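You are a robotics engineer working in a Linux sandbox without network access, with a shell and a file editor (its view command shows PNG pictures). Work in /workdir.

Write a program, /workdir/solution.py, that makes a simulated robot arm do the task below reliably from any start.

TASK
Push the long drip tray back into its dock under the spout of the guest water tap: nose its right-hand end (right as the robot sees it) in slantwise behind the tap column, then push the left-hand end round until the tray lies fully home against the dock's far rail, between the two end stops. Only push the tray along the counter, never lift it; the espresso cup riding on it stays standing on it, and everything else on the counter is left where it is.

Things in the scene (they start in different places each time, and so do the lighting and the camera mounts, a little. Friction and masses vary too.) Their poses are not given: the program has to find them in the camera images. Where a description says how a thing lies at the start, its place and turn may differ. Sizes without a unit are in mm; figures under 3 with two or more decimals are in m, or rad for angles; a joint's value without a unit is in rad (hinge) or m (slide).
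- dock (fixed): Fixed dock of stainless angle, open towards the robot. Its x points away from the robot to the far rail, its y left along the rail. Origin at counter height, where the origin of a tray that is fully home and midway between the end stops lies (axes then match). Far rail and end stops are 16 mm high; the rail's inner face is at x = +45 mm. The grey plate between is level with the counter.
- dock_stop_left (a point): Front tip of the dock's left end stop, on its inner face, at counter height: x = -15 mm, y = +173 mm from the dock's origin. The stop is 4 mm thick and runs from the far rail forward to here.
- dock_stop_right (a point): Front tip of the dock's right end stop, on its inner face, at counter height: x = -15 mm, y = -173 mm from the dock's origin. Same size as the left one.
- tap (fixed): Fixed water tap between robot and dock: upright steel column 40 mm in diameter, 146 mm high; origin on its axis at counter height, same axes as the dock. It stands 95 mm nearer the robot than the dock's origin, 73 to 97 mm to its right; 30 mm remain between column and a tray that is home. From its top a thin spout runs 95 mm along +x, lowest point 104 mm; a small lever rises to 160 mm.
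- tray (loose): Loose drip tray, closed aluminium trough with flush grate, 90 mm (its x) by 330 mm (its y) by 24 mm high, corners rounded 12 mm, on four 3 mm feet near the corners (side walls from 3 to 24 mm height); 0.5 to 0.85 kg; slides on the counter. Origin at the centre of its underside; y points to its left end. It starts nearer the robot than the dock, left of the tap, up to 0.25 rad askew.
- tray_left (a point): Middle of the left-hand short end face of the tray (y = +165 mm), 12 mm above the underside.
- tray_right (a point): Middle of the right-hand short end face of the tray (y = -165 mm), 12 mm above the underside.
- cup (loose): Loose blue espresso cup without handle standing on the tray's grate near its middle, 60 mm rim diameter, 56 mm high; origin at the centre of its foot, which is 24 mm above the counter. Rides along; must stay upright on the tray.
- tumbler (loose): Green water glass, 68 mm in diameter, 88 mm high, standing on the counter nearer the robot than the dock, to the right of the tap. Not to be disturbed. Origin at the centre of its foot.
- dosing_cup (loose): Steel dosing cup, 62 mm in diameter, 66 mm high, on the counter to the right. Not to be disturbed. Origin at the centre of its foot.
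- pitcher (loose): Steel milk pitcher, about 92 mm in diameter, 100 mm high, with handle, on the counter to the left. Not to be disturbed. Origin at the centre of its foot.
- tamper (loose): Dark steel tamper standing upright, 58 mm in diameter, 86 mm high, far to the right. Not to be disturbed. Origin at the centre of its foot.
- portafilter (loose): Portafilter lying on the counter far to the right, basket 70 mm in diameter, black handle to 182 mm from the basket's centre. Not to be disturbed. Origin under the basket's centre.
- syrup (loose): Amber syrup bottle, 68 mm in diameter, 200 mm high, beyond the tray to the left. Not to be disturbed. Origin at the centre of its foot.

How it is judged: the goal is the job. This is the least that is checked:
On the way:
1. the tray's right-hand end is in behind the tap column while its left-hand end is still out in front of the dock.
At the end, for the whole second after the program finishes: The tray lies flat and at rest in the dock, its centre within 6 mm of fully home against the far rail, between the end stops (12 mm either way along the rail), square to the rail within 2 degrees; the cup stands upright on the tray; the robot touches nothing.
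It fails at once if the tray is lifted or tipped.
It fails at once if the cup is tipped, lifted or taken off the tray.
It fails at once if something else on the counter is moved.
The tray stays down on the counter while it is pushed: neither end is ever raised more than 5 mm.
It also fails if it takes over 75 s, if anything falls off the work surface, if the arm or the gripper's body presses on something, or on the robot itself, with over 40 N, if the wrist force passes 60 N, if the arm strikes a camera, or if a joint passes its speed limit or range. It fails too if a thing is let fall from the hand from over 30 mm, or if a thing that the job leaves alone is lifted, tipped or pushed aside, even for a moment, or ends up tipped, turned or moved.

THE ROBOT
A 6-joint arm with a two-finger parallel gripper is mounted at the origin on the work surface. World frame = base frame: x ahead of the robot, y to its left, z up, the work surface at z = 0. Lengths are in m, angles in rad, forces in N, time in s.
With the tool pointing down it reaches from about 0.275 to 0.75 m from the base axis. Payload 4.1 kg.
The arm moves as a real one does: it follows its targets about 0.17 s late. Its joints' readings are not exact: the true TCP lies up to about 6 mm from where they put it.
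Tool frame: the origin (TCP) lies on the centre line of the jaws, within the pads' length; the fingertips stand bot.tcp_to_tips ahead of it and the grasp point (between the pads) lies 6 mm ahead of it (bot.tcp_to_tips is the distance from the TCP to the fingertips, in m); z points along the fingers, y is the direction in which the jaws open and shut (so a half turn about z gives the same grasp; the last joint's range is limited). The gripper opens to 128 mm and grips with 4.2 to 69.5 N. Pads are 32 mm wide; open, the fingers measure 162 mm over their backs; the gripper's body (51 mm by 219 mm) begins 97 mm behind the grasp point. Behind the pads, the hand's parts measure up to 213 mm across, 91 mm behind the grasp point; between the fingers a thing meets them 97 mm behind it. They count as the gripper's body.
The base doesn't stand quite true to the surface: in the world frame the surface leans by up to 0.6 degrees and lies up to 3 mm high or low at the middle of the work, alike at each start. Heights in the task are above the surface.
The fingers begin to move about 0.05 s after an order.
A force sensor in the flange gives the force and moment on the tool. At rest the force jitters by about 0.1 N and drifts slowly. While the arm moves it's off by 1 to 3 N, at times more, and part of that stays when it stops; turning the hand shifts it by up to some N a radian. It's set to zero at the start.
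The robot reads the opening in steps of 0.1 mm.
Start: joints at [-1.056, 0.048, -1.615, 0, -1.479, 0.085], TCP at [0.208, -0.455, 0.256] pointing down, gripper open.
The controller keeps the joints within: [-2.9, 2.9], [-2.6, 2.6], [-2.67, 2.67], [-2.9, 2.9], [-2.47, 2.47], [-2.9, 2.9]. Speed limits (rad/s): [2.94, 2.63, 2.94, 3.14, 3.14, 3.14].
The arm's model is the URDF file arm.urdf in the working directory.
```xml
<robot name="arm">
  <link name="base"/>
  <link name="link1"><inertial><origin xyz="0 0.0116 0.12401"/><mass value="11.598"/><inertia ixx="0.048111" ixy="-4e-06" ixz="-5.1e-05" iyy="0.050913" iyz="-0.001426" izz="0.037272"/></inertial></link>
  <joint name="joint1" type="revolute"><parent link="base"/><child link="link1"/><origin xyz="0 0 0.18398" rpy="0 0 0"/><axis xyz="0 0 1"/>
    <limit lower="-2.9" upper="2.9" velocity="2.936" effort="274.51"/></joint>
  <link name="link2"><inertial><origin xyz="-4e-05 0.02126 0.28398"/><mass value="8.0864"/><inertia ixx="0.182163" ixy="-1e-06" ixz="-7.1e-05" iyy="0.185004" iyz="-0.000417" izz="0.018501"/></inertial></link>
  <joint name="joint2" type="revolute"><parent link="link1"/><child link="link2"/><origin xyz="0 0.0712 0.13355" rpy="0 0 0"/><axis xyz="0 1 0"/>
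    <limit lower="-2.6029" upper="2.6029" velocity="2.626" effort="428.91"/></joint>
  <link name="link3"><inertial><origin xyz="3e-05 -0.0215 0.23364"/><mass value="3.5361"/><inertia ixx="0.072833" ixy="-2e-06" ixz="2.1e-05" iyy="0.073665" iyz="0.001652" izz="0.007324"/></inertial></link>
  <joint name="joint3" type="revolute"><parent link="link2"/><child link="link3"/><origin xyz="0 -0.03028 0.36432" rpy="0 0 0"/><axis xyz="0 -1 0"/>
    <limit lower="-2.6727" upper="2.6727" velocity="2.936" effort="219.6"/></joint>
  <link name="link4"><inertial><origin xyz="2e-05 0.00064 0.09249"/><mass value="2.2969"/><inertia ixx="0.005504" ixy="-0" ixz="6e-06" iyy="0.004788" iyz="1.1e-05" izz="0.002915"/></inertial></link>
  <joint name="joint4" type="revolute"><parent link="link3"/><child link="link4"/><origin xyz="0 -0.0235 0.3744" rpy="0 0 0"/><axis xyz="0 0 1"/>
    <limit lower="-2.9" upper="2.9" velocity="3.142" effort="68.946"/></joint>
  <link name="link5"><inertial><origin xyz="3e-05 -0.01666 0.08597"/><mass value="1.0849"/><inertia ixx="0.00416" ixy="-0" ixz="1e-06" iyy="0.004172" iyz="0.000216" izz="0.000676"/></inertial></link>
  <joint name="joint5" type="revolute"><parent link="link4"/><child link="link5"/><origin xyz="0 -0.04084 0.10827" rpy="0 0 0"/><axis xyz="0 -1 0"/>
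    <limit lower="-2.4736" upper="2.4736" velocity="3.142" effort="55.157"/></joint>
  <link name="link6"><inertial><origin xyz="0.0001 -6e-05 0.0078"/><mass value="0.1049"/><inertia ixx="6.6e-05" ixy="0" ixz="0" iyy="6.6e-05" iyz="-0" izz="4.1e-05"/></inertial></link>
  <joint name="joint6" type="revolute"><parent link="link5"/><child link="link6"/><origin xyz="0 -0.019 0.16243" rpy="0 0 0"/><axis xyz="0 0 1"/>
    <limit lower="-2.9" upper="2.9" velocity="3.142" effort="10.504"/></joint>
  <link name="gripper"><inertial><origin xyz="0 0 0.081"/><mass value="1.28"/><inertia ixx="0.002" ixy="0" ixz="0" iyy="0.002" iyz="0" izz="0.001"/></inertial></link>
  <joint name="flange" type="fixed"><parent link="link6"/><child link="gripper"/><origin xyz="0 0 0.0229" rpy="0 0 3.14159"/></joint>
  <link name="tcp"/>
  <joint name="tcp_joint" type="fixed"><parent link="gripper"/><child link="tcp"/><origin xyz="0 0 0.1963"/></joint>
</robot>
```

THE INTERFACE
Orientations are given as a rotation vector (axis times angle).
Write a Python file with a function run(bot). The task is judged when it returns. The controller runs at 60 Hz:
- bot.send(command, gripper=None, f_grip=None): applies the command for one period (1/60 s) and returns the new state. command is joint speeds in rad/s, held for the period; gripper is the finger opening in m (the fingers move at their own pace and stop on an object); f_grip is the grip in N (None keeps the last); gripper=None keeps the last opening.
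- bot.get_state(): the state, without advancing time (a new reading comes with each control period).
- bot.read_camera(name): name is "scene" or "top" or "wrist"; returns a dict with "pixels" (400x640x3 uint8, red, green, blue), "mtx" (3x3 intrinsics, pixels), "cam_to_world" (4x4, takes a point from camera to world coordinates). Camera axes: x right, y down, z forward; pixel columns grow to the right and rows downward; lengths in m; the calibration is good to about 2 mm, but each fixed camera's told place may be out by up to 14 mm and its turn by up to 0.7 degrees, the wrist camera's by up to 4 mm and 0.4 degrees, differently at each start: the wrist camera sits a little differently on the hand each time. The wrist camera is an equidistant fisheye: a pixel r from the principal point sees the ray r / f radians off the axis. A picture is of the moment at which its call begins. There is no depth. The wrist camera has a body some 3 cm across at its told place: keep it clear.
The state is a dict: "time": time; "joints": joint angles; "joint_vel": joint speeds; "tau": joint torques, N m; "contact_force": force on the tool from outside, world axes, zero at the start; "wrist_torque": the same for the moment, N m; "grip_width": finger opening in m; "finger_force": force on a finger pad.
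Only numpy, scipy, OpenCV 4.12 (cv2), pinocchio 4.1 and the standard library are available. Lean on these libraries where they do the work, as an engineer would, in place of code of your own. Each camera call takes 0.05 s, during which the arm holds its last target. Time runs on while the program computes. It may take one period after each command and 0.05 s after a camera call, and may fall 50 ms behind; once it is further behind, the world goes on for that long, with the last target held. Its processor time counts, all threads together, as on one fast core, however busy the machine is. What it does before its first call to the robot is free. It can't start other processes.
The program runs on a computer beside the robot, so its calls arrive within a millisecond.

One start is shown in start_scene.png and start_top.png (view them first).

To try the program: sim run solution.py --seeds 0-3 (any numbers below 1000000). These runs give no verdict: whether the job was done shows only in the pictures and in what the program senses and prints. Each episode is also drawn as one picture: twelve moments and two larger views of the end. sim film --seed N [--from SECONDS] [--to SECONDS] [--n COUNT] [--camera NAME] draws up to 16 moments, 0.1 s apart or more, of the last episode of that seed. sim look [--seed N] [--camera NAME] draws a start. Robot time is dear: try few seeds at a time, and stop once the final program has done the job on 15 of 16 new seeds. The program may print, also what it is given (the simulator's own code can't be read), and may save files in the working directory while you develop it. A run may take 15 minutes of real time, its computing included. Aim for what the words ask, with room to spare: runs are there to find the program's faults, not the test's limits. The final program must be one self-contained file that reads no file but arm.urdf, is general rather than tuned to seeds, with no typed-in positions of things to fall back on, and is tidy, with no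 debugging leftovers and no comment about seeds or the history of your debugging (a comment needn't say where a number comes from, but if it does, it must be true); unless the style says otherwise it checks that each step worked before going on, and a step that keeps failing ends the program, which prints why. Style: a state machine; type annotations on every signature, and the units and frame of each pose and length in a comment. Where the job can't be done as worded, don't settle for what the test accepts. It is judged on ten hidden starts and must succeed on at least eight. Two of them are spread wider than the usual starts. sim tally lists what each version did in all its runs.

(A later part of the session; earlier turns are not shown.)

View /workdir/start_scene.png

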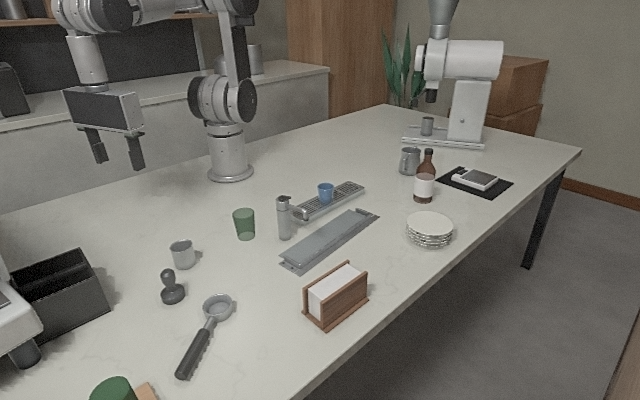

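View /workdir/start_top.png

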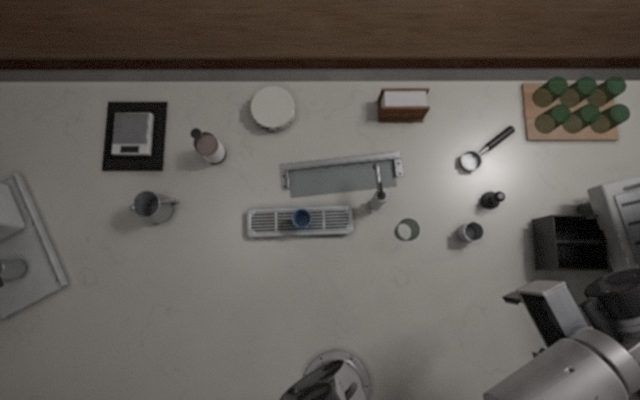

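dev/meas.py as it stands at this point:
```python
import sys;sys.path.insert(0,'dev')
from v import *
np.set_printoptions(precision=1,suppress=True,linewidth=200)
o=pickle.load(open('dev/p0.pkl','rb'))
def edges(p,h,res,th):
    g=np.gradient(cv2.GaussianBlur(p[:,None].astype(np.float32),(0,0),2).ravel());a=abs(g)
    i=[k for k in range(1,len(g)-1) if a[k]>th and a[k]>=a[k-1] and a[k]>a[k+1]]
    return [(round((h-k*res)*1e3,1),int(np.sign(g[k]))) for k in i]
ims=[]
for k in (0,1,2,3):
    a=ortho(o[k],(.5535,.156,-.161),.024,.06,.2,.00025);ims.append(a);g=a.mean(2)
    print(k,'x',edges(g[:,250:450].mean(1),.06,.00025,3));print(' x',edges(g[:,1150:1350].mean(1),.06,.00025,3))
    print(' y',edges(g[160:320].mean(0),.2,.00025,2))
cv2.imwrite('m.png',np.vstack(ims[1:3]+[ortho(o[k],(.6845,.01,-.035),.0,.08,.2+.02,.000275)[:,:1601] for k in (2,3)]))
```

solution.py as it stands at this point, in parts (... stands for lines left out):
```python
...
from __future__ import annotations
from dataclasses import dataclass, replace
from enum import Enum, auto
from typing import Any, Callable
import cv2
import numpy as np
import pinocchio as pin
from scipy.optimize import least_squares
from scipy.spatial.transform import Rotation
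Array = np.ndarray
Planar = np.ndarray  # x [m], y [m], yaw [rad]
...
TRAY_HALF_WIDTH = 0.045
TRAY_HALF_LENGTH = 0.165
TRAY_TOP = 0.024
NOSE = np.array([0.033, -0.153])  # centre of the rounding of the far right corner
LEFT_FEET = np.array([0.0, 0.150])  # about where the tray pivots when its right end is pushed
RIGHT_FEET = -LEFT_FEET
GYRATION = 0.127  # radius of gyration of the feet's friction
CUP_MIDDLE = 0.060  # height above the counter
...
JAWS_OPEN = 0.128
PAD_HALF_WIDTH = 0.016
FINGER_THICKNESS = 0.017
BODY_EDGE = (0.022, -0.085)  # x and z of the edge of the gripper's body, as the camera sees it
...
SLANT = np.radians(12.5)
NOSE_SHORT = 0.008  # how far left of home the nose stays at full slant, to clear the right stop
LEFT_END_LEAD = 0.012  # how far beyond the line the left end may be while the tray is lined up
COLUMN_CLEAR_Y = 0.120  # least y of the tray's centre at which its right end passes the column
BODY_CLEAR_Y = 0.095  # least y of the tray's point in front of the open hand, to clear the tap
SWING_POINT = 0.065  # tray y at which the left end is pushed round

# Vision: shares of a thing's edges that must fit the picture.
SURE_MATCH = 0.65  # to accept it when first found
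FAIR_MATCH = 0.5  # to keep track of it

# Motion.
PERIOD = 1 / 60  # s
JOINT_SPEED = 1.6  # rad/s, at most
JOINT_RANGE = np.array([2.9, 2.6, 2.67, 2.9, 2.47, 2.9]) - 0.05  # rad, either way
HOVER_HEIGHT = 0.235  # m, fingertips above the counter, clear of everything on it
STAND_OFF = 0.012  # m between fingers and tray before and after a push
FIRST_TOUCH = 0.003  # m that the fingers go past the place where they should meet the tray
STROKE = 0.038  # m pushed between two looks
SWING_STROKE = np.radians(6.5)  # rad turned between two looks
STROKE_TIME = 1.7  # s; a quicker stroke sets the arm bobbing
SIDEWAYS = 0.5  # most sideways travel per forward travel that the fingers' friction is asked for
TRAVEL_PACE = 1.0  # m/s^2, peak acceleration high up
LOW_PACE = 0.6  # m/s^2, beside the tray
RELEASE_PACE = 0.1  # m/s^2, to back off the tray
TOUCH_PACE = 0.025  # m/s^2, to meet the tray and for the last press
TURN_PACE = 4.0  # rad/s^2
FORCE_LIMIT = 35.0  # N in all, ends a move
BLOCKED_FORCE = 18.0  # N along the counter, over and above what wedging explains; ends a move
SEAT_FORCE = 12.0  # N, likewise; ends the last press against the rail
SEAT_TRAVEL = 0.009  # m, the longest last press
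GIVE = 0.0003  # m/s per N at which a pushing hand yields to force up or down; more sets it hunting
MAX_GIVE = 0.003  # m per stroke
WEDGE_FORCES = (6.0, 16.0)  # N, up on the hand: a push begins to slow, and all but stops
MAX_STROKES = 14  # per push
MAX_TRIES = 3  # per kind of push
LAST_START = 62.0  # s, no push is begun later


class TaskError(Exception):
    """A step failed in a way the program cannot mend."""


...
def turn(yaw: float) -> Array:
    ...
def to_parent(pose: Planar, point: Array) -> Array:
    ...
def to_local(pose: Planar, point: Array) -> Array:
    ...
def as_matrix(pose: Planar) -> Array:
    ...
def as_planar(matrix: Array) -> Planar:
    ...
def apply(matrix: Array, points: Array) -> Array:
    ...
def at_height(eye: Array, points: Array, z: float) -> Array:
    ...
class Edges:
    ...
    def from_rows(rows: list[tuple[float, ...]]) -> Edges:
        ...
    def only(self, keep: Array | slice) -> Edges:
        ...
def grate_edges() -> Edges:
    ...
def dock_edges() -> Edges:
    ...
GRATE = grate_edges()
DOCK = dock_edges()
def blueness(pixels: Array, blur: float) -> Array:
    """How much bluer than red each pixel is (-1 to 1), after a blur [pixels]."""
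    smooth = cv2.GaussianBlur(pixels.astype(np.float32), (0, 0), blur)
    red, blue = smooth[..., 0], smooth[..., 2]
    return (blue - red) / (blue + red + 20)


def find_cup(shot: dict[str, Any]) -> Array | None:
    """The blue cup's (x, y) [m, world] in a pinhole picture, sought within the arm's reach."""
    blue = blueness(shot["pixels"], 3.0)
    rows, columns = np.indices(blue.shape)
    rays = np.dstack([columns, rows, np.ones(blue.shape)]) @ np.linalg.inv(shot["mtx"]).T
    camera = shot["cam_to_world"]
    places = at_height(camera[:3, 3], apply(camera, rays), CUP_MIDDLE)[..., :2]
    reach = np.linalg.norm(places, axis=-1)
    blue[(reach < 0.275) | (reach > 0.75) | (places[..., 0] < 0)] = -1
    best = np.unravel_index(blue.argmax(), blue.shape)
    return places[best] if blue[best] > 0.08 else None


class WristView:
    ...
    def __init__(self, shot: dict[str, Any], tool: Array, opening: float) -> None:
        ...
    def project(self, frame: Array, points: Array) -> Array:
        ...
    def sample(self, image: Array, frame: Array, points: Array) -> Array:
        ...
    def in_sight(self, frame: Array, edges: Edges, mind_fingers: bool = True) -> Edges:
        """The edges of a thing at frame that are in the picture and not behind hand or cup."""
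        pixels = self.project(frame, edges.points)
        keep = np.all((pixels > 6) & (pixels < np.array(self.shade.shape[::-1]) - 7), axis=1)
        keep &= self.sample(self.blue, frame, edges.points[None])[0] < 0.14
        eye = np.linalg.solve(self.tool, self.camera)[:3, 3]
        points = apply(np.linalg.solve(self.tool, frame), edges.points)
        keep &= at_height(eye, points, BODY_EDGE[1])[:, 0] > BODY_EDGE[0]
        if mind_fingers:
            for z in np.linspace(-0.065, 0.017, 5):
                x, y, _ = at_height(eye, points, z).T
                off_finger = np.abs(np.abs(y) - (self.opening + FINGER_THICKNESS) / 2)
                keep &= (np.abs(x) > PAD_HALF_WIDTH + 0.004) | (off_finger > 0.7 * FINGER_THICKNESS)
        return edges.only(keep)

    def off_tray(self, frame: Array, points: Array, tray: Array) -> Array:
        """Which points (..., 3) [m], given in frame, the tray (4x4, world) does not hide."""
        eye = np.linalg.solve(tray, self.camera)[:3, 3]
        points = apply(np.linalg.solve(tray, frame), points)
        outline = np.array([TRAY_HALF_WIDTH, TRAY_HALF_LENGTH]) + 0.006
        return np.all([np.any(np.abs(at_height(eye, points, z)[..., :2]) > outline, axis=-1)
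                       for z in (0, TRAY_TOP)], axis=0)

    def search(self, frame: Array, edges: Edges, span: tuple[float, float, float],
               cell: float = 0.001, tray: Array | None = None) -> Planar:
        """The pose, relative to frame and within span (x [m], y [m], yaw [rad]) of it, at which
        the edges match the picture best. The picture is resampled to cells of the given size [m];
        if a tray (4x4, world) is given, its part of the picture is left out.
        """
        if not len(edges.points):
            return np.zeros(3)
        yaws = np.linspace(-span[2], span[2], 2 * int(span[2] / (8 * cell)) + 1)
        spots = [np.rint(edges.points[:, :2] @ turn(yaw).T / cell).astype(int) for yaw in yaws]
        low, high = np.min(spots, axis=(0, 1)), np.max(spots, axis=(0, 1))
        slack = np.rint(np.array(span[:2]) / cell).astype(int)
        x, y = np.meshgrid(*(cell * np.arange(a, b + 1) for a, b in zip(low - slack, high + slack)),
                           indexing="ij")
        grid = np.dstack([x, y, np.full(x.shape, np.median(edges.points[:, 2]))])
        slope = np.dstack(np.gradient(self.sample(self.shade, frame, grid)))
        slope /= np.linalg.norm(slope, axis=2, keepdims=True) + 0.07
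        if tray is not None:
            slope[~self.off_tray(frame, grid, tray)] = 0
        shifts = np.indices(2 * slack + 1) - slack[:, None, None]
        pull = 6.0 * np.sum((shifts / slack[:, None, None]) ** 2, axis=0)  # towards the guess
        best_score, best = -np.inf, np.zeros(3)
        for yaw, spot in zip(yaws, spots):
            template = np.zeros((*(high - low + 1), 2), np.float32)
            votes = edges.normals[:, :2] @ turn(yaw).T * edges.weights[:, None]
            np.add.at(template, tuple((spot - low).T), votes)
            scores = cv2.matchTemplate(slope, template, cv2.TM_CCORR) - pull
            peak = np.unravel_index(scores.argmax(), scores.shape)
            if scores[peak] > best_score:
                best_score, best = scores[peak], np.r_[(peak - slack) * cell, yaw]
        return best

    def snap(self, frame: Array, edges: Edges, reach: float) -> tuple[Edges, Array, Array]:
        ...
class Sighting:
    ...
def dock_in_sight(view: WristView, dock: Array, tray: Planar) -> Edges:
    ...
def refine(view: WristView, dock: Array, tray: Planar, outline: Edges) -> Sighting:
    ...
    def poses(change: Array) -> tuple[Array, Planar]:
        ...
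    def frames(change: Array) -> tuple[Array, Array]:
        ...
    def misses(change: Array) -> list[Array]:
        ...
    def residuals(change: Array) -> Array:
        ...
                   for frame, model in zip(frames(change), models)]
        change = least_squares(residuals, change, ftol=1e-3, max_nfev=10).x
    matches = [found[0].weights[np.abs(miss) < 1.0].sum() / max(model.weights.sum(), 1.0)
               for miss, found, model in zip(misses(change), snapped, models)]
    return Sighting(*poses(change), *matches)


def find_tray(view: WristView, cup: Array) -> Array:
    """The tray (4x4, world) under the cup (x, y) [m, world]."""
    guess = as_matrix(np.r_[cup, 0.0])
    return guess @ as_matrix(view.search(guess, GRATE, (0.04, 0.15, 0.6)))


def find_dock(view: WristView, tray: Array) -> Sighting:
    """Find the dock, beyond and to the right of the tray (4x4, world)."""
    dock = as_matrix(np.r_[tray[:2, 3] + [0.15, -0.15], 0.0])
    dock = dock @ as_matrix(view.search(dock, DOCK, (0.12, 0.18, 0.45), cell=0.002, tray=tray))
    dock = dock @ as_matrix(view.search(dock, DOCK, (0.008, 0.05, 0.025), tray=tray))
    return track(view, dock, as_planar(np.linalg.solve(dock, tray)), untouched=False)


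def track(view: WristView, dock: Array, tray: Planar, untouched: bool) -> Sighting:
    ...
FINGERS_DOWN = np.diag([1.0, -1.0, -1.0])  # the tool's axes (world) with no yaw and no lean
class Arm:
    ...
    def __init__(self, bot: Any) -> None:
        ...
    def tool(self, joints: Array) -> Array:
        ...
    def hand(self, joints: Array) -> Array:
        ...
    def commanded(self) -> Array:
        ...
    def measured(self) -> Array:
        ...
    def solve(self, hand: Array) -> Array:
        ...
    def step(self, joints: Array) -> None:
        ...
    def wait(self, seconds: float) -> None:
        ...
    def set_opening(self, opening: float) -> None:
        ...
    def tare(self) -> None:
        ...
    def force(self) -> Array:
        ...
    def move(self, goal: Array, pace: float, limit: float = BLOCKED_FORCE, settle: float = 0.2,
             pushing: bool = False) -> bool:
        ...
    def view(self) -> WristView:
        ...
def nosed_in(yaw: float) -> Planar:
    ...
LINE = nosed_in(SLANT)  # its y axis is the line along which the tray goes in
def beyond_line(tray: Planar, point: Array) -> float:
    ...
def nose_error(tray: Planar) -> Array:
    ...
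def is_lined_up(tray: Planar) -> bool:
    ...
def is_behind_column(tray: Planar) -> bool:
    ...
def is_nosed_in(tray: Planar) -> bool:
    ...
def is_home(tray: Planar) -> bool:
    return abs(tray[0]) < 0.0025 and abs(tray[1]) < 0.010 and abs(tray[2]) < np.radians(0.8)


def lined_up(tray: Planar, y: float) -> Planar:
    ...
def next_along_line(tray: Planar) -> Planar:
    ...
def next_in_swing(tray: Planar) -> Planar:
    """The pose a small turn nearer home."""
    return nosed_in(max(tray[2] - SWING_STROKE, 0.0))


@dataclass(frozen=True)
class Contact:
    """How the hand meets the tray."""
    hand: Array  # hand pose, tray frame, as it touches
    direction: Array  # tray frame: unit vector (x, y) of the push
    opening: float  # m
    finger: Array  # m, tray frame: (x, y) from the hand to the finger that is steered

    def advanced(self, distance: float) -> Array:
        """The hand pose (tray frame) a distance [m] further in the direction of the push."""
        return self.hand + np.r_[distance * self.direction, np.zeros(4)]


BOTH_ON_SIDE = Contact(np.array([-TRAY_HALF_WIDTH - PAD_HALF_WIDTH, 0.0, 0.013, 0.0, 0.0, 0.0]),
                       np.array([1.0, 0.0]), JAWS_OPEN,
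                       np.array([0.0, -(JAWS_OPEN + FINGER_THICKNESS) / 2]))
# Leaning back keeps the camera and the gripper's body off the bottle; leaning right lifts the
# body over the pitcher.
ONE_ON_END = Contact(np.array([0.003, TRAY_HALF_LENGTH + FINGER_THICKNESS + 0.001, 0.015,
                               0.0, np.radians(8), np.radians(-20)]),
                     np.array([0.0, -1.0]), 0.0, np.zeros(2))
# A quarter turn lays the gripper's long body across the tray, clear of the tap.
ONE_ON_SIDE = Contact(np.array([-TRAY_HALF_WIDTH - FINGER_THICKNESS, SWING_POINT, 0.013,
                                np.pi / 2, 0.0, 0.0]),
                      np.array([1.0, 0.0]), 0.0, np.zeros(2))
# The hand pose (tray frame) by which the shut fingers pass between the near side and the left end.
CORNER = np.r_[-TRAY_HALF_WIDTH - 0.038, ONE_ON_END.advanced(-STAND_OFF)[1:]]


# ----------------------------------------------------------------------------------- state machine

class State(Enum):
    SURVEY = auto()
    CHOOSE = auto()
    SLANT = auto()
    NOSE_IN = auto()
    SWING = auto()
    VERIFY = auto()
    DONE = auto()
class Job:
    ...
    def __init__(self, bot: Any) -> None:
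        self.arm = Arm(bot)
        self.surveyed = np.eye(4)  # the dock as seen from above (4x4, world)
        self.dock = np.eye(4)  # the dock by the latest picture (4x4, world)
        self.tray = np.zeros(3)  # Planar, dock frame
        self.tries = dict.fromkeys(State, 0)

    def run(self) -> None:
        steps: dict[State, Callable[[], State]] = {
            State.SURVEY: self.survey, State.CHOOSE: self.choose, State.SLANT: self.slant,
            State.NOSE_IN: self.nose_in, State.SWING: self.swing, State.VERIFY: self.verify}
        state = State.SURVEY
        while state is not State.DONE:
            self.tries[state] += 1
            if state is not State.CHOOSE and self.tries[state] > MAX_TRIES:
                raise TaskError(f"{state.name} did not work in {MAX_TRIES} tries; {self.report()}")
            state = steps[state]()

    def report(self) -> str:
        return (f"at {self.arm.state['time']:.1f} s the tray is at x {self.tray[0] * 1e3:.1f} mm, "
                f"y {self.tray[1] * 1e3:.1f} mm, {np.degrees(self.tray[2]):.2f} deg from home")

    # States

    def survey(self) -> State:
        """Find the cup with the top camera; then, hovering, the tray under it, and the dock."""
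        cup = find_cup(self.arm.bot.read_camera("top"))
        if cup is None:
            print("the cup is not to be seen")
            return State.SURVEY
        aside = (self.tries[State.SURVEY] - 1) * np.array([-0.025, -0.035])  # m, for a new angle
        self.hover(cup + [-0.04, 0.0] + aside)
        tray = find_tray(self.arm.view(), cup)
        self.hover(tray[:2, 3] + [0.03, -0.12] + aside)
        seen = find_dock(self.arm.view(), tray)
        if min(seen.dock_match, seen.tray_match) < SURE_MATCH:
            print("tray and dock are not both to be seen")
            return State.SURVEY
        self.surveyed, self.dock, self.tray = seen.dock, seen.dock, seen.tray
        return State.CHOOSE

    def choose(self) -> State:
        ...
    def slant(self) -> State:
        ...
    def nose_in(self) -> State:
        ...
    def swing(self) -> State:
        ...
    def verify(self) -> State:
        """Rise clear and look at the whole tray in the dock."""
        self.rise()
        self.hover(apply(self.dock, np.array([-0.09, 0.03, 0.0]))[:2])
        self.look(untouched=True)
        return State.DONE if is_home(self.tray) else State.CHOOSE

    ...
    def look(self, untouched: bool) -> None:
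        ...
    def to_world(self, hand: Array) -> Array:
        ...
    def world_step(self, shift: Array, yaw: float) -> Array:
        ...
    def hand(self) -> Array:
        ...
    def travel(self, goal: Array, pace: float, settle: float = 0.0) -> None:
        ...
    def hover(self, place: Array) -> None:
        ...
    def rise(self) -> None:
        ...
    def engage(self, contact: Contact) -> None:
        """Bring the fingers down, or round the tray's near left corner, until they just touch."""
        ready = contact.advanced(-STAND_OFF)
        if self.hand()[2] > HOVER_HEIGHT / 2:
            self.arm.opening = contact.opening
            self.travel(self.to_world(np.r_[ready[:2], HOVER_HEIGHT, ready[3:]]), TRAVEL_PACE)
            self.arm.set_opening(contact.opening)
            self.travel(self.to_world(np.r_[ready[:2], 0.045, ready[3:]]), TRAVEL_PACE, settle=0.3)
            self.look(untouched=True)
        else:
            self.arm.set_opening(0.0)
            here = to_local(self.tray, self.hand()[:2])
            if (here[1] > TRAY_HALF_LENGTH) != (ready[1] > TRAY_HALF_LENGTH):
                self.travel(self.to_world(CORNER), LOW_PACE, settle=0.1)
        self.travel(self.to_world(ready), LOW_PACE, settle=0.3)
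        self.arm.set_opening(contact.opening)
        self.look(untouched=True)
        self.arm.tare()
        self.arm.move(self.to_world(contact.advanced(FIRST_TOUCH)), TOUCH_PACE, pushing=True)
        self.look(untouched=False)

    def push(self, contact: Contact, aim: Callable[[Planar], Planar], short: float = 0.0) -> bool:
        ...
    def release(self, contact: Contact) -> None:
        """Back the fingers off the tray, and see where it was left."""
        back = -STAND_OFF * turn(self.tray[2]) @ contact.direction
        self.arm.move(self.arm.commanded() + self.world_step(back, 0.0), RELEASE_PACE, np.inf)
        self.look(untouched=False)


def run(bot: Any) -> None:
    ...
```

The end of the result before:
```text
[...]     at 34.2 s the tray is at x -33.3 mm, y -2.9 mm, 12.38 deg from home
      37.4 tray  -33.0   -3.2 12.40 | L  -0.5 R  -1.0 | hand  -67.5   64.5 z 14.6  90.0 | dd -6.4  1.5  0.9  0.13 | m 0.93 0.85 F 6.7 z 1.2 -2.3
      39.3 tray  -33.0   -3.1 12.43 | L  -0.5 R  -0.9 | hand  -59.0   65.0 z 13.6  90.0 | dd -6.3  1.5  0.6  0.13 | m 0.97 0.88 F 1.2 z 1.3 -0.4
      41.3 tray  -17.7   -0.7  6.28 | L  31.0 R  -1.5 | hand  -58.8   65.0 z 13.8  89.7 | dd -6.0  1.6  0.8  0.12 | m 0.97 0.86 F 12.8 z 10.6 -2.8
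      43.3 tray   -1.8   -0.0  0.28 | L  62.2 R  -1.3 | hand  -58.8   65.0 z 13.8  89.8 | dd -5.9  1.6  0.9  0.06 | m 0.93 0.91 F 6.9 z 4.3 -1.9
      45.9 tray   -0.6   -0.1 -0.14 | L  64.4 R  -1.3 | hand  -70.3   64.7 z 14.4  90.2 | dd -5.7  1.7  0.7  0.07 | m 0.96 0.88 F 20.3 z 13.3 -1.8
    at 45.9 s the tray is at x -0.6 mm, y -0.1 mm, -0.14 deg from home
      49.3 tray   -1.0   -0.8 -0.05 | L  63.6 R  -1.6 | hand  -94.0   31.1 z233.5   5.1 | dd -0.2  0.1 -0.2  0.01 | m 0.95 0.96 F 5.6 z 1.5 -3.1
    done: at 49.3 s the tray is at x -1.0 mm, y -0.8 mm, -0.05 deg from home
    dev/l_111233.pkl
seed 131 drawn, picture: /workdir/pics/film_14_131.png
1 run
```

```bash
cd /workdir; python3 - <<'E'
exec(open('dev/ed.py').read())
R("STAND_OFF = 0.012  # m between fingers and tray before and after a push\n","")
R("    finger: Array  # m, tray frame: (x, y) from the hand to the finger that is steered\n","    finger: Array  # m, tray frame: (x, y) from the hand to the finger that is steered\n    stand_off: float  # m between fingers and tray before and after the push\n")
between("BOTH_ON_SIDE = ","# ----------------------------------------------------------------------------------- state",'''BOTH_ON_SIDE = Contact(
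    hand=np.array([-TRAY_HALF_WIDTH - PAD_HALF_WIDTH, 0.0, 0.013, 0.0, 0.0, 0.0]),
    direction=np.array([1.0, 0.0]), opening=JAWS_OPEN,
    finger=np.array([0.0, -(JAWS_OPEN + FINGER_THICKNESS) / 2]), stand_off=0.014)
# Leaning back keeps the camera and the gripper's body off the bottle; leaning right lifts the
# body over the pitcher.
ONE_ON_END = Contact(
    hand=np.array([0.003, TRAY_HALF_LENGTH + FINGER_THICKNESS + 0.001, 0.015,
                   0.0, np.radians(8), np.radians(-20)]),
    direction=np.array([0.0, -1.0]), opening=0.0, finger=np.zeros(2), stand_off=0.011)
# A quarter turn lays the gripper's long body across the tray, clear of the tap.
ONE_ON_SIDE = Contact(
    hand=np.array([-TRAY_HALF_WIDTH - FINGER_THICKNESS, SWING_POINT, 0.013, np.pi / 2, 0.0, 0.0]),
    direction=np.array([1.0, 0.0]), opening=0.0, finger=np.zeros(2), stand_off=0.018)
# The hand pose (tray frame) by which the shut fingers pass between the near side and the left end.
CORNER = np.r_[-TRAY_HALF_WIDTH - 0.042, ONE_ON_END.advanced(-ONE_ON_END.stand_off)[1:]]


''')
R("contact.advanced(-STAND_OFF)","contact.advanced(-contact.stand_off)")
R("back = -STAND_OFF *","back = -contact.stand_off *")
R("LAST_START = 62.0","LAST_START = 58.0")
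R("abs(tray[0]) < 0.0025 and abs(tray[1]) < 0.010 and abs(tray[2]) < np.radians(0.8)","abs(tray[0]) < 0.003 and abs(tray[1]) < 0.010 and abs(tray[2]) < np.radians(0.8)")
R("    SURVEY = auto()\n","    FIND_CUP = auto()\n    SURVEY = auto()\n")
R("        self.surveyed = np.eye(4)","        self.cup = np.zeros(2)  # (x, y) at the start [m, world]\n        self.surveyed = np.eye(4)")
between("            State.SURVEY: self.survey","        while state is not",'''            State.FIND_CUP: self.find_cup, State.SURVEY: self.survey, State.CHOOSE: self.choose,
            State.SLANT: self.slant, State.NOSE_IN: self.nose_in, State.SWING: self.swing,
            State.VERIFY: self.verify}
        state = State.FIND_CUP
''')
R('''tries; {self.report()}")''','''tries")''')
between("    def survey(self)","        aside = (self.tries",'''    def find_cup(self) -> State:
        """Find the cup with the top camera, to know where to look."""
        cup = locate_cup(self.arm.bot.read_camera("top"))
        if cup is None:
            print("the cup is not to be seen")
            return State.FIND_CUP
        self.cup = cup
        return State.SURVEY

    def survey(self) -> State:
        """Hover over the cup to find the tray under it, then over the tray to find the dock."""
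''')
R("def find_cup(shot","def locate_cup(shot")
R("self.hover(cup + ","self.hover(self.cup + ")
R("tray = find_tray(self.arm.view(), cup)","tray = locate_tray(self.arm.view(), self.cup)")
R("def find_tray","def locate_tray");R("def find_dock","def locate_dock");R("seen = find_dock","seen = locate_dock")
R('"""Find the dock, beyond','"""The dock, sought beyond')
R("[0] < 0.14\n","[0] < CUP_BLUE\n")
R("# Vision: shares of a thing's edges that must fit the picture.\nSURE_MATCH = 0.65  # to accept it when first found\nFAIR_MATCH = 0.5  # to keep track of it\n",
"# Vision.\nSURE_MATCH = 0.65  # share of a thing's edges that must fit the picture when it is first found\nFAIR_MATCH = 0.5  # the same, to keep track of it\nCUP_BLUE = 0.14  # blueness above which a pixel of the wrist camera shows the cup\n")
R('''    def search(self''','''    def shows_cup(self, tray: Array) -> bool:
        """Whether the cup shows anywhere over the middle of the tray (4x4, world)."""
        middle = np.linspace([0, -0.14, CUP_MIDDLE], [0, 0.14, CUP_MIDDLE], 57)
        return bool(self.sample(self.blue, tray, middle[None]).max() > CUP_BLUE)

    def search(self''')
R('''        return State.DONE if is_home''','''        if not self.arm.view().shows_cup(self.dock @ as_matrix(self.tray)):
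            raise TaskError("the cup is no longer on the tray")
        return State.DONE if is_home''')
R('"""Rise clear and look at the whole tray in the dock."""','"""Rise clear and look at the whole tray, and its cup, in the dock."""')
R("MAX_TRIES = 3  # per kind of push","MAX_TRIES = 3  # per step")
save()
E
python3 - <<'E'
import sys,pickle;sys.path[:0]=['.']
from solution import *
c=pickle.load(open('dev/p0.pkl','rb'))['top'];r=[]
for f in open('dev/looks.txt'):
    c['pixels']=cv2.imread(f.strip())[...,::-1].copy();p=locate_cup(c);b=blueness(c['pixels'],3.)
    r.append([*p,b[130:290,150:480].max()])
r=np.array(r);print(r.min(0),r.max(0))
E
awk 'length>100{print FILENAME": "FNR}' solution.py; python3 -m pyflakes solution.py; sim film --seed 131 --from 17 --to 48 --n 16
```

```bash
cd /workdir; cat solution.py
```

```text
solution.py: 167
picture: /workdir/pics/part_0_131.png
Traceback (most recent call last):
  File "<stdin>", line 6, in <module>
TypeError: Value after * must be an iterable, not NoneType
```

```text
"""Push the drip tray into its dock behind the tap column.

The top camera finds the cup. The wrist camera then finds tray and dock by their edges, and
measures both again after every short stroke of three pushes:
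  SLANT    open fingers on the near side turn the tray onto a line that passes behind the column;
  NOSE_IN  shut fingers on the left end slide it along that line, up to the right end stop;
  SWING    shut fingers on the near side push the left end round, against the far rail.
The tray's measured pose picks each push, so one that fell short is made again.

Units: m, rad, N, s. Frames:
  world  the robot's base: x ahead, y left, z up
  dock   origin at the tray's home on the counter: x to the far rail, y left, z up
  tray   origin under the tray's centre: y to its left end, z up
  tool   origin at the TCP: z along the fingers, y along the jaws' travel, x to the camera's side
A Planar is (x, y, yaw). A hand pose is (x, y, z, yaw, roll, pitch): the point midway between the
fingertips, the heading of the tool's x axis, and the hand's lean from pointing straight down (roll
takes the wrist to the heading's right, pitch takes it ahead).
"""
from __future__ import annotations

from dataclasses import dataclass, replace
from enum import Enum, auto
from typing import Any, Callable

import cv2
import numpy as np
import pinocchio as pin
from scipy.optimize import least_squares
from scipy.spatial.transform import Rotation

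Array = np.ndarray
Planar = np.ndarray  # x [m], y [m], yaw [rad]

# Tray and cup [m, tray frame].
TRAY_HALF_WIDTH = 0.045
TRAY_HALF_LENGTH = 0.165
TRAY_TOP = 0.024
NOSE = np.array([0.033, -0.153])  # centre of the rounding of the far right corner
LEFT_FEET = np.array([0.0, 0.150])  # about where the tray pivots when its right end is pushed
RIGHT_FEET = -LEFT_FEET
GYRATION = 0.127  # radius of gyration of the feet's friction
CUP_MIDDLE = 0.060  # height above the counter

# Hand [m, tool frame].
JAWS_OPEN = 0.128
PAD_HALF_WIDTH = 0.016
FINGER_THICKNESS = 0.017
BODY_EDGE = (0.022, -0.085)  # x and z of the edge of the gripper's body, as the camera sees it

# The way in [m and rad, dock frame]. This line leaves about 10 mm to the column on one side and to
# the left stop on the other, wherever in its range the column stands.
SLANT = np.radians(12.5)
NOSE_SHORT = 0.008  # how far left of home the nose stays at full slant, to clear the right stop
LEFT_END_LEAD = 0.012  # how far beyond the line the left end may be while the tray is lined up
COLUMN_CLEAR_Y = 0.120  # least y of the tray's centre at which its right end passes the column
BODY_CLEAR_Y = 0.095  # least y of the tray's point in front of the open hand, to clear the tap
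SWING_POINT = 0.065  # tray y at which the left end is pushed round

# Vision.
SURE_MATCH = 0.65  # share of a thing's edges that must fit the picture when it is first found
FAIR_MATCH = 0.5  # the same, to keep track of it
CUP_BLUE = 0.14  # blueness above which a pixel of the wrist camera shows the cup

# Motion.
PERIOD = 1 / 60  # s
JOINT_SPEED = 1.6  # rad/s, at most
JOINT_RANGE = np.array([2.9, 2.6, 2.67, 2.9, 2.47, 2.9]) - 0.05  # rad, either way
HOVER_HEIGHT = 0.235  # m, fingertips above the counter, clear of everything on it
FIRST_TOUCH = 0.003  # m that the fingers go past the place where they should meet the tray
STROKE = 0.038  # m pushed between two looks
SWING_STROKE = np.radians(6.5)  # rad turned between two looks
STROKE_TIME = 1.7  # s; a quicker stroke sets the arm bobbing
SIDEWAYS = 0.5  # most sideways travel per forward travel that the fingers' friction is asked for
TRAVEL_PACE = 1.0  # m/s^2, peak acceleration high up
LOW_PACE = 0.6  # m/s^2, beside the tray
RELEASE_PACE = 0.1  # m/s^2, to back off the tray
TOUCH_PACE = 0.025  # m/s^2, to meet the tray and for the last press
TURN_PACE = 4.0  # rad/s^2
FORCE_LIMIT = 35.0  # N in all, ends a move
BLOCKED_FORCE = 18.0  # N along the counter, over and above what wedging explains; ends a move
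SEAT_FORCE = 12.0  # N, likewise; ends the last press against the rail
SEAT_TRAVEL = 0.009  # m, the longest last press
GIVE = 0.0003  # m/s per N at which a pushing hand yields to force up or down; more sets it hunting
MAX_GIVE = 0.003  # m per stroke
WEDGE_FORCES = (6.0, 16.0)  # N, up on the hand: a push begins to slow, and all but stops
MAX_STROKES = 14  # per push
MAX_TRIES = 3  # per step
LAST_START = 58.0  # s, no push is begun later


class TaskError(Exception):
    """A step failed in a way the program cannot mend."""


# ---------------------------------------------------------------------------------------- geometry

def turn(yaw: float) -> Array:
    """2x2 rotation by yaw [rad]."""
    return np.array([[np.cos(yaw), -np.sin(yaw)], [np.sin(yaw), np.cos(yaw)]])


def to_parent(pose: Planar, point: Array) -> Array:
    """A point (x, y) [m] given in the frame of pose, in the frame that pose is given in."""
    return pose[:2] + turn(pose[2]) @ point


def to_local(pose: Planar, point: Array) -> Array:
    """The inverse of to_parent."""
    return turn(-pose[2]) @ (point - pose[:2])


def as_matrix(pose: Planar) -> Array:
    """4x4 transform of a planar pose."""
    matrix = np.eye(4)
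    matrix[:2, :2], matrix[:2, 3] = turn(pose[2]), pose[:2]
    return matrix


def as_planar(matrix: Array) -> Planar:
    """Planar part of a 4x4 transform."""
    return np.array([matrix[0, 3], matrix[1, 3], np.arctan2(matrix[1, 0], matrix[0, 0])])


def apply(matrix: Array, points: Array) -> Array:
    """Points (..., 3) [m] taken through a 4x4 transform."""
    return points @ matrix[:3, :3].T + matrix[:3, 3]


def at_height(eye: Array, points: Array, z: float) -> Array:
    """Where the rays from eye through points cross the plane z [m, all in one frame]."""
    rays = points - eye
    return eye + rays * ((z - eye[2]) / rays[..., 2:])


# ------------------------------------------------------------------------------------------ vision

@dataclass
class Edges:
    """Samples of the edges that show on a thing, in its own frame."""
    points: Array  # (n, 3) [m]
    normals: Array  # (n, 3), level unit vectors from the dark side to the bright side
    weights: Array  # (n,), votes in the coarse search; below zero where no edge may show

    @staticmethod
    def from_rows(rows: list[tuple[float, ...]]) -> Edges:
        """From rows of x, y, z [m], normal x, normal y, weight."""
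        table = np.array(rows)
        return Edges(table[:, :3], np.c_[table[:, 3:5], np.zeros(len(table))], table[:, 5])

    def only(self, keep: Array | slice) -> Edges:
        return Edges(self.points[keep], self.normals[keep], self.weights[keep])


def grate_edges() -> Edges:
    """The grate's six dark slots, parted by two cross bars [m, tray frame]. The rim votes against
    a match that lays a slot on it."""
    rows = []
    for x in np.linspace(-0.035, 0.035, 8):
        is_slot, reaches_rim = abs(x) < 0.03, abs(x) < 0.02
        sides = [(y, 1 if is_slot else -1.5)
                 for y in np.r_[np.linspace(0.008, 0.064, 5), np.linspace(0.086, 0.136, 5)]]
        ends = [(0.072, 1), (0.078, -1)] if is_slot else []
        if reaches_rim:
            sides += [(0.148, 1), (0.158, -1.5)]
            ends += [(0.153, 1)]
        for half in (-1, 1):
            rows += [(x + s * 0.002, half * y, TRAY_TOP, s, 0, w) for y, w in sides for s in (-1, 1)]
            rows += [(x, half * y, TRAY_TOP, 0, half * s, 4) for y, s in ends]
    return Edges.from_rows(rows)


def dock_edges() -> Edges:
    """The grey plate's open edges, the flanges' outline and their screw heads [m, dock frame].
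    The shiny flanges can be as bright as the counter, and so have little say in the search."""
    rows = [(-0.045, y, 0, -1, 0, 1) for y in np.linspace(-0.168, 0.168, 43)]
    rows += [(0.071, y, 0.002, 1, 0, 0.5) for y in np.linspace(-0.192, 0.192, 33)]
    for side in (-1, 1):
        rows += [(-0.045, side * y, 0, -1, 0, -2) for y in np.linspace(0.179, 0.203, 7)]
        rows += [(x, side * 0.173, 0, 0, side, 3) for x in np.linspace(-0.042, -0.021, 8)]
        rows += [(x, side * 0.200, 0.002, 0, side, 0.3) for x in np.linspace(-0.010, 0.062, 10)]
        for x in (-0.005, 0.031):
            for angle in np.arange(12) * np.pi / 6:
                c, s = np.cos(angle), np.sin(angle)
                rows.append((x + 0.004 * c, side * 0.190 + 0.004 * s, 0.003, c, s, 1.5))
    return Edges.from_rows(rows)


GRATE = grate_edges()
DOCK = dock_edges()


def blueness(pixels: Array, blur: float) -> Array:
    """How much bluer than red each pixel is (-1 to 1), after a blur [pixels]."""
    smooth = cv2.GaussianBlur(pixels.astype(np.float32), (0, 0), blur)
    red, blue = smooth[..., 0], smooth[..., 2]
    return (blue - red) / (blue + red + 20)


def locate_cup(shot: dict[str, Any]) -> Array | None:
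    """The blue cup's (x, y) [m, world] in a pinhole picture, sought within the arm's reach."""
    blue = blueness(shot["pixels"], 3.0)
    rows, columns = np.indices(blue.shape)
    rays = np.dstack([columns, rows, np.ones(blue.shape)]) @ np.linalg.inv(shot["mtx"]).T
    camera = shot["cam_to_world"]
    places = at_height(camera[:3, 3], apply(camera, rays), CUP_MIDDLE)[..., :2]
    reach = np.linalg.norm(places, axis=-1)
    blue[(reach < 0.275) | (reach > 0.75) | (places[..., 0] < 0)] = -1
    best = np.unravel_index(blue.argmax(), blue.shape)
    return places[best] if blue[best] > 0.08 else None


class WristView:
    """One fisheye picture, with the hand's pose (4x4, world) and opening [m] at that moment."""

    def __init__(self, shot: dict[str, Any], tool: Array, opening: float) -> None:
        self.camera = np.asarray(shot["cam_to_world"])
        self.intrinsics = np.asarray(shot["mtx"])
        self.tool, self.opening = tool, opening
        grey = cv2.cvtColor(shot["pixels"], cv2.COLOR_RGB2GRAY).astype(np.float32)
        self.shade = np.log(cv2.GaussianBlur(grey, (0, 0), 0.7) + 30)
        self.blue = cv2.dilate(blueness(shot["pixels"], 2.0), np.ones((7, 7)))

    def project(self, frame: Array, points: Array) -> Array:
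        """Pixels of points [m] given in frame (4x4, world)."""
        rays = apply(np.linalg.solve(self.camera, frame), points)
        radius = np.hypot(rays[..., :1], rays[..., 1:2]) + 1e-12
        angles = rays[..., :2] * np.arctan2(radius, rays[..., 2:]) / radius
        return angles * np.diag(self.intrinsics)[:2] + self.intrinsics[:2, 2]

    def sample(self, image: Array, frame: Array, points: Array) -> Array:
        """Values of image at a grid (rows, columns, 3) of points [m] given in frame."""
        pixels = self.project(frame, points).astype(np.float32)
        return cv2.remap(image, pixels, None, cv2.INTER_LINEAR, borderMode=cv2.BORDER_REPLICATE)

    def in_sight(self, frame: Array, edges: Edges, mind_fingers: bool = True) -> Edges:
        """The edges of a thing at frame that are in the picture and not behind hand or cup."""
        pixels = self.project(frame, edges.points)
        keep = np.all((pixels > 6) & (pixels < np.array(self.shade.shape[::-1]) - 7), axis=1)
        keep &= self.sample(self.blue, frame, edges.points[None])[0] < CUP_BLUE
        eye = np.linalg.solve(self.tool, self.camera)[:3, 3]
        points = apply(np.linalg.solve(self.tool, frame), edges.points)
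        keep &= at_height(eye, points, BODY_EDGE[1])[:, 0] > BODY_EDGE[0]
        if mind_fingers:
            for z in np.linspace(-0.065, 0.017, 5):
                x, y, _ = at_height(eye, points, z).T
                off_finger = np.abs(np.abs(y) - (self.opening + FINGER_THICKNESS) / 2)
                keep &= (np.abs(x) > PAD_HALF_WIDTH + 0.004) | (off_finger > 0.7 * FINGER_THICKNESS)
        return edges.only(keep)

    def off_tray(self, frame: Array, points: Array, tray: Array) -> Array:
        """Which points (..., 3) [m], given in frame, the tray (4x4, world) does not hide."""
        eye = np.linalg.solve(tray, self.camera)[:3, 3]
        points = apply(np.linalg.solve(tray, frame), points)
        outline = np.array([TRAY_HALF_WIDTH, TRAY_HALF_LENGTH]) + 0.006
        return np.all([np.any(np.abs(at_height(eye, points, z)[..., :2]) > outline, axis=-1)
                       for z in (0, TRAY_TOP)], axis=0)

    def shows_cup(self, tray: Array) -> bool:
        """Whether the cup shows anywhere over the middle of the tray (4x4, world)."""
        middle = np.linspace([0, -0.14, CUP_MIDDLE], [0, 0.14, CUP_MIDDLE], 57)
        return bool(self.sample(self.blue, tray, middle[None]).max() > CUP_BLUE)

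    def search(self, frame: Array, edges: Edges, span: tuple[float, float, float],
               cell: float = 0.001, tray: Array | None = None) -> Planar:
        """The pose, relative to frame and within span (x [m], y [m], yaw [rad]) of it, at which
        the edges match the picture best. The picture is resampled to cells of the given size [m];
        if a tray (4x4, world) is given, its part of the picture is left out.
        """
        if not len(edges.points):
            return np.zeros(3)
        yaws = np.linspace(-span[2], span[2], 2 * int(span[2] / (8 * cell)) + 1)
        spots = [np.rint(edges.points[:, :2] @ turn(yaw).T / cell).astype(int) for yaw in yaws]
        low, high = np.min(spots, axis=(0, 1)), np.max(spots, axis=(0, 1))
        slack = np.rint(np.array(span[:2]) / cell).astype(int)
        x, y = np.meshgrid(*(cell * np.arange(a, b + 1) for a, b in zip(low - slack, high + slack)),
                           indexing="ij")
        grid = np.dstack([x, y, np.full(x.shape, np.median(edges.points[:, 2]))])
        slope = np.dstack(np.gradient(self.sample(self.shade, frame, grid)))
        slope /= np.linalg.norm(slope, axis=2, keepdims=True) + 0.07
        if tray is not None:
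            slope[~self.off_tray(frame, grid, tray)] = 0
        shifts = np.indices(2 * slack + 1) - slack[:, None, None]
        pull = 6.0 * np.sum((shifts / slack[:, None, None]) ** 2, axis=0)  # towards the guess
        best_score, best = -np.inf, np.zeros(3)
        for yaw, spot in zip(yaws, spots):
            template = np.zeros((*(high - low + 1), 2), np.float32)
            votes = edges.normals[:, :2] @ turn(yaw).T * edges.weights[:, None]
            np.add.at(template, tuple((spot - low).T), votes)
            scores = cv2.matchTemplate(slope, template, cv2.TM_CCORR) - pull
            peak = np.unravel_index(scores.argmax(), scores.shape)
            if scores[peak] > best_score:
                best_score, best = scores[peak], np.r_[(peak - slack) * cell, yaw]
        return best

    def snap(self, frame: Array, edges: Edges, reach: float) -> tuple[Edges, Array, Array]:
        """Seek each edge within reach [m] along its normal. Returns the edges found, their pixels
        and their normals in the picture."""
        step = 0.00025
        offsets = np.arange(-reach, reach + step / 2, step)
        lines = edges.points[:, None] + offsets[:, None] * edges.normals[:, None]
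        profiles = cv2.GaussianBlur(self.sample(self.shade, frame, lines), (7, 1), 1.5)
< truncated lines 302-522 >
...st camera."""
        self.state = self.bot.get_state()
        return WristView(self.bot.read_camera("wrist"), self.tool(self.state["joints"]),
                         self.state["grip_width"])


# ------------------------------------------------------------------- the tray's way (dock frame)

def nosed_in(yaw: float) -> Planar:
    """The tray with its nose at the far rail, slanted by yaw [rad]; home for no slant."""
    nose = NOSE + [0.0, NOSE_SHORT * yaw / SLANT]
    return np.r_[nose - turn(yaw) @ NOSE, yaw]


LINE = nosed_in(SLANT)  # its y axis is the line along which the tray goes in


def beyond_line(tray: Planar, point: Array) -> float:
    """How far [m] a point (tray frame) lies beyond the line, towards the rail."""
    return float(to_local(LINE, to_parent(tray, point))[0])


def nose_error(tray: Planar) -> Array:
    """Where the nose is, less where it belongs at the tray's present slant [m]."""
    return to_parent(tray, NOSE) - to_parent(nosed_in(np.clip(tray[2], 0, SLANT)), NOSE)


def is_lined_up(tray: Planar) -> bool:
    return (abs(beyond_line(tray, RIGHT_FEET)) < 0.006
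            and -0.012 < beyond_line(tray, LEFT_FEET) < 2 * LEFT_END_LEAD)


def is_behind_column(tray: Planar) -> bool:
    nose = to_parent(tray, NOSE)
    return nose[0] > 0.0 and nose[1] < -0.085


def is_nosed_in(tray: Planar) -> bool:
    return is_behind_column(tray) and nose_error(tray)[1] < (0.004 if tray[2] > 0.1 else 0.012)


def is_home(tray: Planar) -> bool:
    return abs(tray[0]) < 0.003 and abs(tray[1]) < 0.010 and abs(tray[2]) < np.radians(0.8)


def lined_up(tray: Planar, y: float) -> Planar:
    """The tray on the line with its centre at about y [m]. A left end that already lies a little
    beyond the line stays there; it is drawn back on the way in."""
    lead = np.clip(beyond_line(tray, LEFT_FEET), 0.0, LEFT_END_LEAD)
    centre = to_parent(LINE, np.array([lead / 2, (y - LINE[1]) / np.cos(SLANT)]))
    return np.r_[centre, SLANT - lead / (2 * LEFT_FEET[1])]


def next_along_line(tray: Planar) -> Planar:
    """The pose on the line one stroke further in."""
    left_to_go = to_local(LINE, tray[:2])[1]
    return np.r_[to_parent(LINE, np.array([0.0, max(left_to_go - STROKE, 0.0)])), SLANT]


def next_in_swing(tray: Planar) -> Planar:
    """The pose a small turn nearer home."""
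    return nosed_in(max(tray[2] - SWING_STROKE, 0.0))


@dataclass(frozen=True)
class Contact:
    """How the hand meets the tray."""
    hand: Array  # hand pose, tray frame, as it touches
    direction: Array  # tray frame: unit vector (x, y) of the push
    opening: float  # m
    finger: Array  # m, tray frame: (x, y) from the hand to the finger that is steered
    stand_off: float  # m between fingers and tray before and after the push

    def advanced(self, distance: float) -> Array:
        """The hand pose (tray frame) a distance [m] further in the direction of the push."""
        return self.hand + np.r_[distance * self.direction, np.zeros(4)]


BOTH_ON_SIDE = Contact(
    hand=np.array([-TRAY_HALF_WIDTH - PAD_HALF_WIDTH, 0.0, 0.013, 0.0, 0.0, 0.0]),
    direction=np.array([1.0, 0.0]), opening=JAWS_OPEN,
    finger=np.array([0.0, -(JAWS_OPEN + FINGER_THICKNESS) / 2]), stand_off=0.014)
# Leaning back keeps the camera and the gripper's body off the bottle; leaning right lifts the
# body over the pitcher.
ONE_ON_END = Contact(
    hand=np.array([0.003, TRAY_HALF_LENGTH + FINGER_THICKNESS + 0.001, 0.015,
                   0.0, np.radians(8), np.radians(-20)]),
    direction=np.array([0.0, -1.0]), opening=0.0, finger=np.zeros(2), stand_off=0.011)
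# A quarter turn lays the gripper's long body across the tray, clear of the tap.
ONE_ON_SIDE = Contact(
    hand=np.array([-TRAY_HALF_WIDTH - FINGER_THICKNESS, SWING_POINT, 0.013, np.pi / 2, 0.0, 0.0]),
    direction=np.array([1.0, 0.0]), opening=0.0, finger=np.zeros(2), stand_off=0.018)
# The hand pose (tray frame) by which the shut fingers pass between the near side and the left end.
CORNER = np.r_[-TRAY_HALF_WIDTH - 0.042, ONE_ON_END.advanced(-ONE_ON_END.stand_off)[1:]]


# ----------------------------------------------------------------------------------- state machine

class State(Enum):
    FIND_CUP = auto()
    SURVEY = auto()
    CHOOSE = auto()
    SLANT = auto()
    NOSE_IN = auto()
    SWING = auto()
    VERIFY = auto()
    DONE = auto()


class Job:
    """The task; each state's method does its step and returns the next state."""

    def __init__(self, bot: Any) -> None:
        self.arm = Arm(bot)
        self.cup = np.zeros(2)  # (x, y) at the start [m, world]
        self.surveyed = np.eye(4)  # the dock as seen from above (4x4, world)
        self.dock = np.eye(4)  # the dock by the latest picture (4x4, world)
        self.tray = np.zeros(3)  # Planar, dock frame
        self.tries = dict.fromkeys(State, 0)

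    def run(self) -> None:
        steps: dict[State, Callable[[], State]] = {
            State.FIND_CUP: self.find_cup, State.SURVEY: self.survey, State.CHOOSE: self.choose,
            State.SLANT: self.slant, State.NOSE_IN: self.nose_in, State.SWING: self.swing,
            State.VERIFY: self.verify}
        state = State.FIND_CUP
        while state is not State.DONE:
            self.tries[state] += 1
            if state is not State.CHOOSE and self.tries[state] > MAX_TRIES:
                raise TaskError(f"{state.name} did not work in {MAX_TRIES} tries")
            state = steps[state]()

    def report(self) -> str:
        return (f"at {self.arm.state['time']:.1f} s the tray is at x {self.tray[0] * 1e3:.1f} mm, "
                f"y {self.tray[1] * 1e3:.1f} mm, {np.degrees(self.tray[2]):.2f} deg from home")

    # States

    def find_cup(self) -> State:
        """Find the cup with the top camera, to know where to look."""
        cup = locate_cup(self.arm.bot.read_camera("top"))
        if cup is None:
            print("the cup is not to be seen")
            return State.FIND_CUP
        self.cup = cup
        return State.SURVEY

    def survey(self) -> State:
        """Hover over the cup to find the tray under it, then over the tray to find the dock."""
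        aside = (self.tries[State.SURVEY] - 1) * np.array([-0.025, -0.035])  # m, for a new angle
        self.hover(self.cup + [-0.04, 0.0] + aside)
        tray = locate_tray(self.arm.view(), self.cup)
        self.hover(tray[:2, 3] + [0.03, -0.12] + aside)
        seen = locate_dock(self.arm.view(), tray)
        if min(seen.dock_match, seen.tray_match) < SURE_MATCH:
            print("tray and dock are not both to be seen")
            return State.SURVEY
        self.surveyed, self.dock, self.tray = seen.dock, seen.dock, seen.tray
        return State.CHOOSE

    def choose(self) -> State:
        """Pick the next step by where the tray is seen to be."""
        print(self.report())
        if is_home(self.tray):
            return State.VERIFY
        if self.arm.state["time"] > LAST_START:
            raise TaskError("no time is left for another push")
        if is_nosed_in(self.tray):
            return State.SWING
        if is_lined_up(self.tray) or is_behind_column(self.tray):
            return State.NOSE_IN
        if self.tray[1] < COLUMN_CLEAR_Y - 0.04 or beyond_line(self.tray, RIGHT_FEET) > 0.015:
            raise TaskError("no push leads on from where the tray lies")
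        return State.SLANT

    def slant(self) -> State:
        """Push the tray onto the line with both fingers. On the way it is carried to the right,
        which makes room for the fingers at its left end."""
        ahead = max(-beyond_line(self.tray, np.zeros(2)), 0.001)
        y = max(self.tray[1] - SIDEWAYS * ahead, COLUMN_CLEAR_Y)
        turning_point = -GYRATION ** 2 * (SLANT - self.tray[2]) / ahead
        hand = BOTH_ON_SIDE.hand.copy()
        hand[1] = np.clip(turning_point, max(BODY_CLEAR_Y - min(y, self.tray[1]), -0.05), 0.03)
        contact = replace(BOTH_ON_SIDE, hand=hand)
        self.engage(contact)
        self.push(contact, lambda tray: lined_up(tray, y))
        self.release(contact)
        return State.CHOOSE

    def nose_in(self) -> State:
        """Push the tray along the line, its right end in behind the column."""
        self.engage(ONE_ON_END)
        self.push(ONE_ON_END, next_along_line)
        self.release(ONE_ON_END)
        return State.CHOOSE

    def swing(self) -> State:
        """Push the left end round, and press until the rail is felt."""
        self.engage(ONE_ON_SIDE)
        if self.push(ONE_ON_SIDE, next_in_swing, short=0.002):
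            press = self.world_step(np.array([SEAT_TRAVEL, 0.0]), 0.0)
            self.arm.move(self.arm.commanded() + press, TOUCH_PACE, SEAT_FORCE, pushing=True)
        self.release(ONE_ON_SIDE)
        return State.CHOOSE

    def verify(self) -> State:
        """Rise clear and look at the whole tray, and its cup, in the dock."""
        self.rise()
        self.hover(apply(self.dock, np.array([-0.09, 0.03, 0.0]))[:2])
        self.look(untouched=True)
        if not self.arm.view().shows_cup(self.dock @ as_matrix(self.tray)):
            raise TaskError("the cup is no longer on the tray")
        return State.DONE if is_home(self.tray) else State.CHOOSE

    # Seeing

    def look(self, untouched: bool) -> None:
        """Update tray and dock from the wrist camera; untouched if the tray has not been pushed
        since the last look."""
        dock = self.surveyed.copy()  # the view from above tells best how the dock is turned
        dock[:3, 3] = self.dock[:3, 3]
        for _ in range(MAX_TRIES):
            seen = track(self.arm.view(), dock, self.tray, untouched)
            if seen.tray_match > FAIR_MATCH:
                self.dock, self.tray = seen.dock, seen.tray
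                return
            self.arm.wait(0.2)
        raise TaskError("the tray is lost from sight")

    def to_world(self, hand: Array) -> Array:
        """A hand pose given in the tray frame, in the world frame."""
        tray = self.dock @ as_matrix(self.tray)
        return np.r_[apply(tray, hand[:3]), as_planar(tray)[2] + hand[3], hand[4:]]

    def world_step(self, shift: Array, yaw: float) -> Array:
        """A shift (x, y) [m, dock frame] along the counter and a turn [rad], as a change of hand
        pose (world)."""
        return np.r_[self.surveyed[:3, :2] @ shift, yaw, 0.0, 0.0]

    def hand(self) -> Array:
        """The measured hand pose, dock frame."""
        hand = self.arm.measured()
        return np.r_[apply(np.linalg.inv(self.dock), hand[:3]),
                     hand[3] - as_planar(self.dock)[2], hand[4:]]

    # Moving

    def travel(self, goal: Array, pace: float, settle: float = 0.0) -> None:
        """Go to a hand pose (world) at pace [m/s^2] by a way that should be free; settle [s]."""
        self.arm.tare()
        if not self.arm.move(goal, pace, settle=settle):
            raise TaskError("the hand met something on its way")

    def hover(self, place: Array) -> None:
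        """Hold the hand still, high over a place (x, y) [m, world], its camera to the far side."""
        self.travel(np.r_[place, HOVER_HEIGHT, 0.0, 0.0, 0.0], TRAVEL_PACE, settle=0.4)

    def rise(self) -> None:
        """Go straight up, clear of everything."""
        goal = self.arm.commanded()
        goal[2] = HOVER_HEIGHT
        self.travel(goal, TRAVEL_PACE)

    def engage(self, contact: Contact) -> None:
        """Bring the fingers down, or round the tray's near left corner, until they just touch."""
        ready = contact.advanced(-contact.stand_off)
        if self.hand()[2] > HOVER_HEIGHT / 2:
            self.arm.opening = contact.opening
            self.travel(self.to_world(np.r_[ready[:2], HOVER_HEIGHT, ready[3:]]), TRAVEL_PACE)
            self.arm.set_opening(contact.opening)
            self.travel(self.to_world(np.r_[ready[:2], 0.045, ready[3:]]), TRAVEL_PACE, settle=0.3)
            self.look(untouched=True)
        else:
            self.arm.set_opening(0.0)
            here = to_local(self.tray, self.hand()[:2])
            if (here[1] > TRAY_HALF_LENGTH) != (ready[1] > TRAY_HALF_LENGTH):
                self.travel(self.to_world(CORNER), LOW_PACE, settle=0.1)
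        self.travel(self.to_world(ready), LOW_PACE, settle=0.3)
        self.arm.set_opening(contact.opening)
        self.look(untouched=True)
        self.arm.tare()
        self.arm.move(self.to_world(contact.advanced(FIRST_TOUCH)), TOUCH_PACE, pushing=True)
        self.look(untouched=False)

    def push(self, contact: Contact, aim: Callable[[Planar], Planar], short: float = 0.0) -> bool:
        """Push in strokes towards the pose that aim gives for the tray's pose (both dock frame),
        up to short [m] before it. False if the tray is blocked or does not get there."""
        across = turn(np.pi / 2) @ contact.direction  # tray frame
        first_touch = None
        for _ in range(MAX_STROKES):
            hand, goal = self.hand(), aim(self.tray)
            finger = hand[:2] + turn(hand[3] - contact.hand[3]) @ contact.finger  # dock frame
            touch = to_local(self.tray, finger)
            first_touch = touch if first_touch is None else first_touch
            touch = touch - across * (across @ (touch - first_touch))  # a slip is not chased
            way = turn(-self.tray[2]) @ (to_parent(goal, touch) - finger)  # tray frame
            ahead = way @ contact.direction - short
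            if ahead < 0.0012:
                return True
            aside = np.clip(way @ across, -SIDEWAYS * ahead, SIDEWAYS * ahead)
            share = 1 / np.ceil(ahead / (1.1 * STROKE))
            yaw = self.tray[2] + share * (goal[2] - self.tray[2])
            finger += share * turn(self.tray[2]) @ (ahead * contact.direction + aside * across)
            step = self.world_step(finger - turn(yaw) @ contact.finger - hand[:2],
                                   yaw + contact.hand[3] - hand[3])
            length = np.linalg.norm(step[:2])
            pace = max(2 * np.pi * length / STROKE_TIME ** 2, TOUCH_PACE)
            free = self.arm.move(self.arm.commanded() + step, pace, pushing=True)
            done = share * min(np.linalg.norm((self.hand() - hand)[:2]) / length, 1.0)
            self.tray = self.tray + done * (goal - self.tray)
            self.look(untouched=False)
            if not free:
                print("the tray is blocked")
                return False
        return False

    def release(self, contact: Contact) -> None:
        """Back the fingers off the tray, and see where it was left."""
        back = -contact.stand_off * turn(self.tray[2]) @ contact.direction
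        self.arm.move(self.arm.commanded() + self.world_step(back, 0.0), RELEASE_PACE, np.inf)
        self.look(untouched=False)


def run(bot: Any) -> None:
    cv2.setNumThreads(1)
    job = Job(bot)
    try:
        job.run()
        print(f"done: {job.report()}")
    except TaskError as error:
        print(f"stopped: {error}")
```

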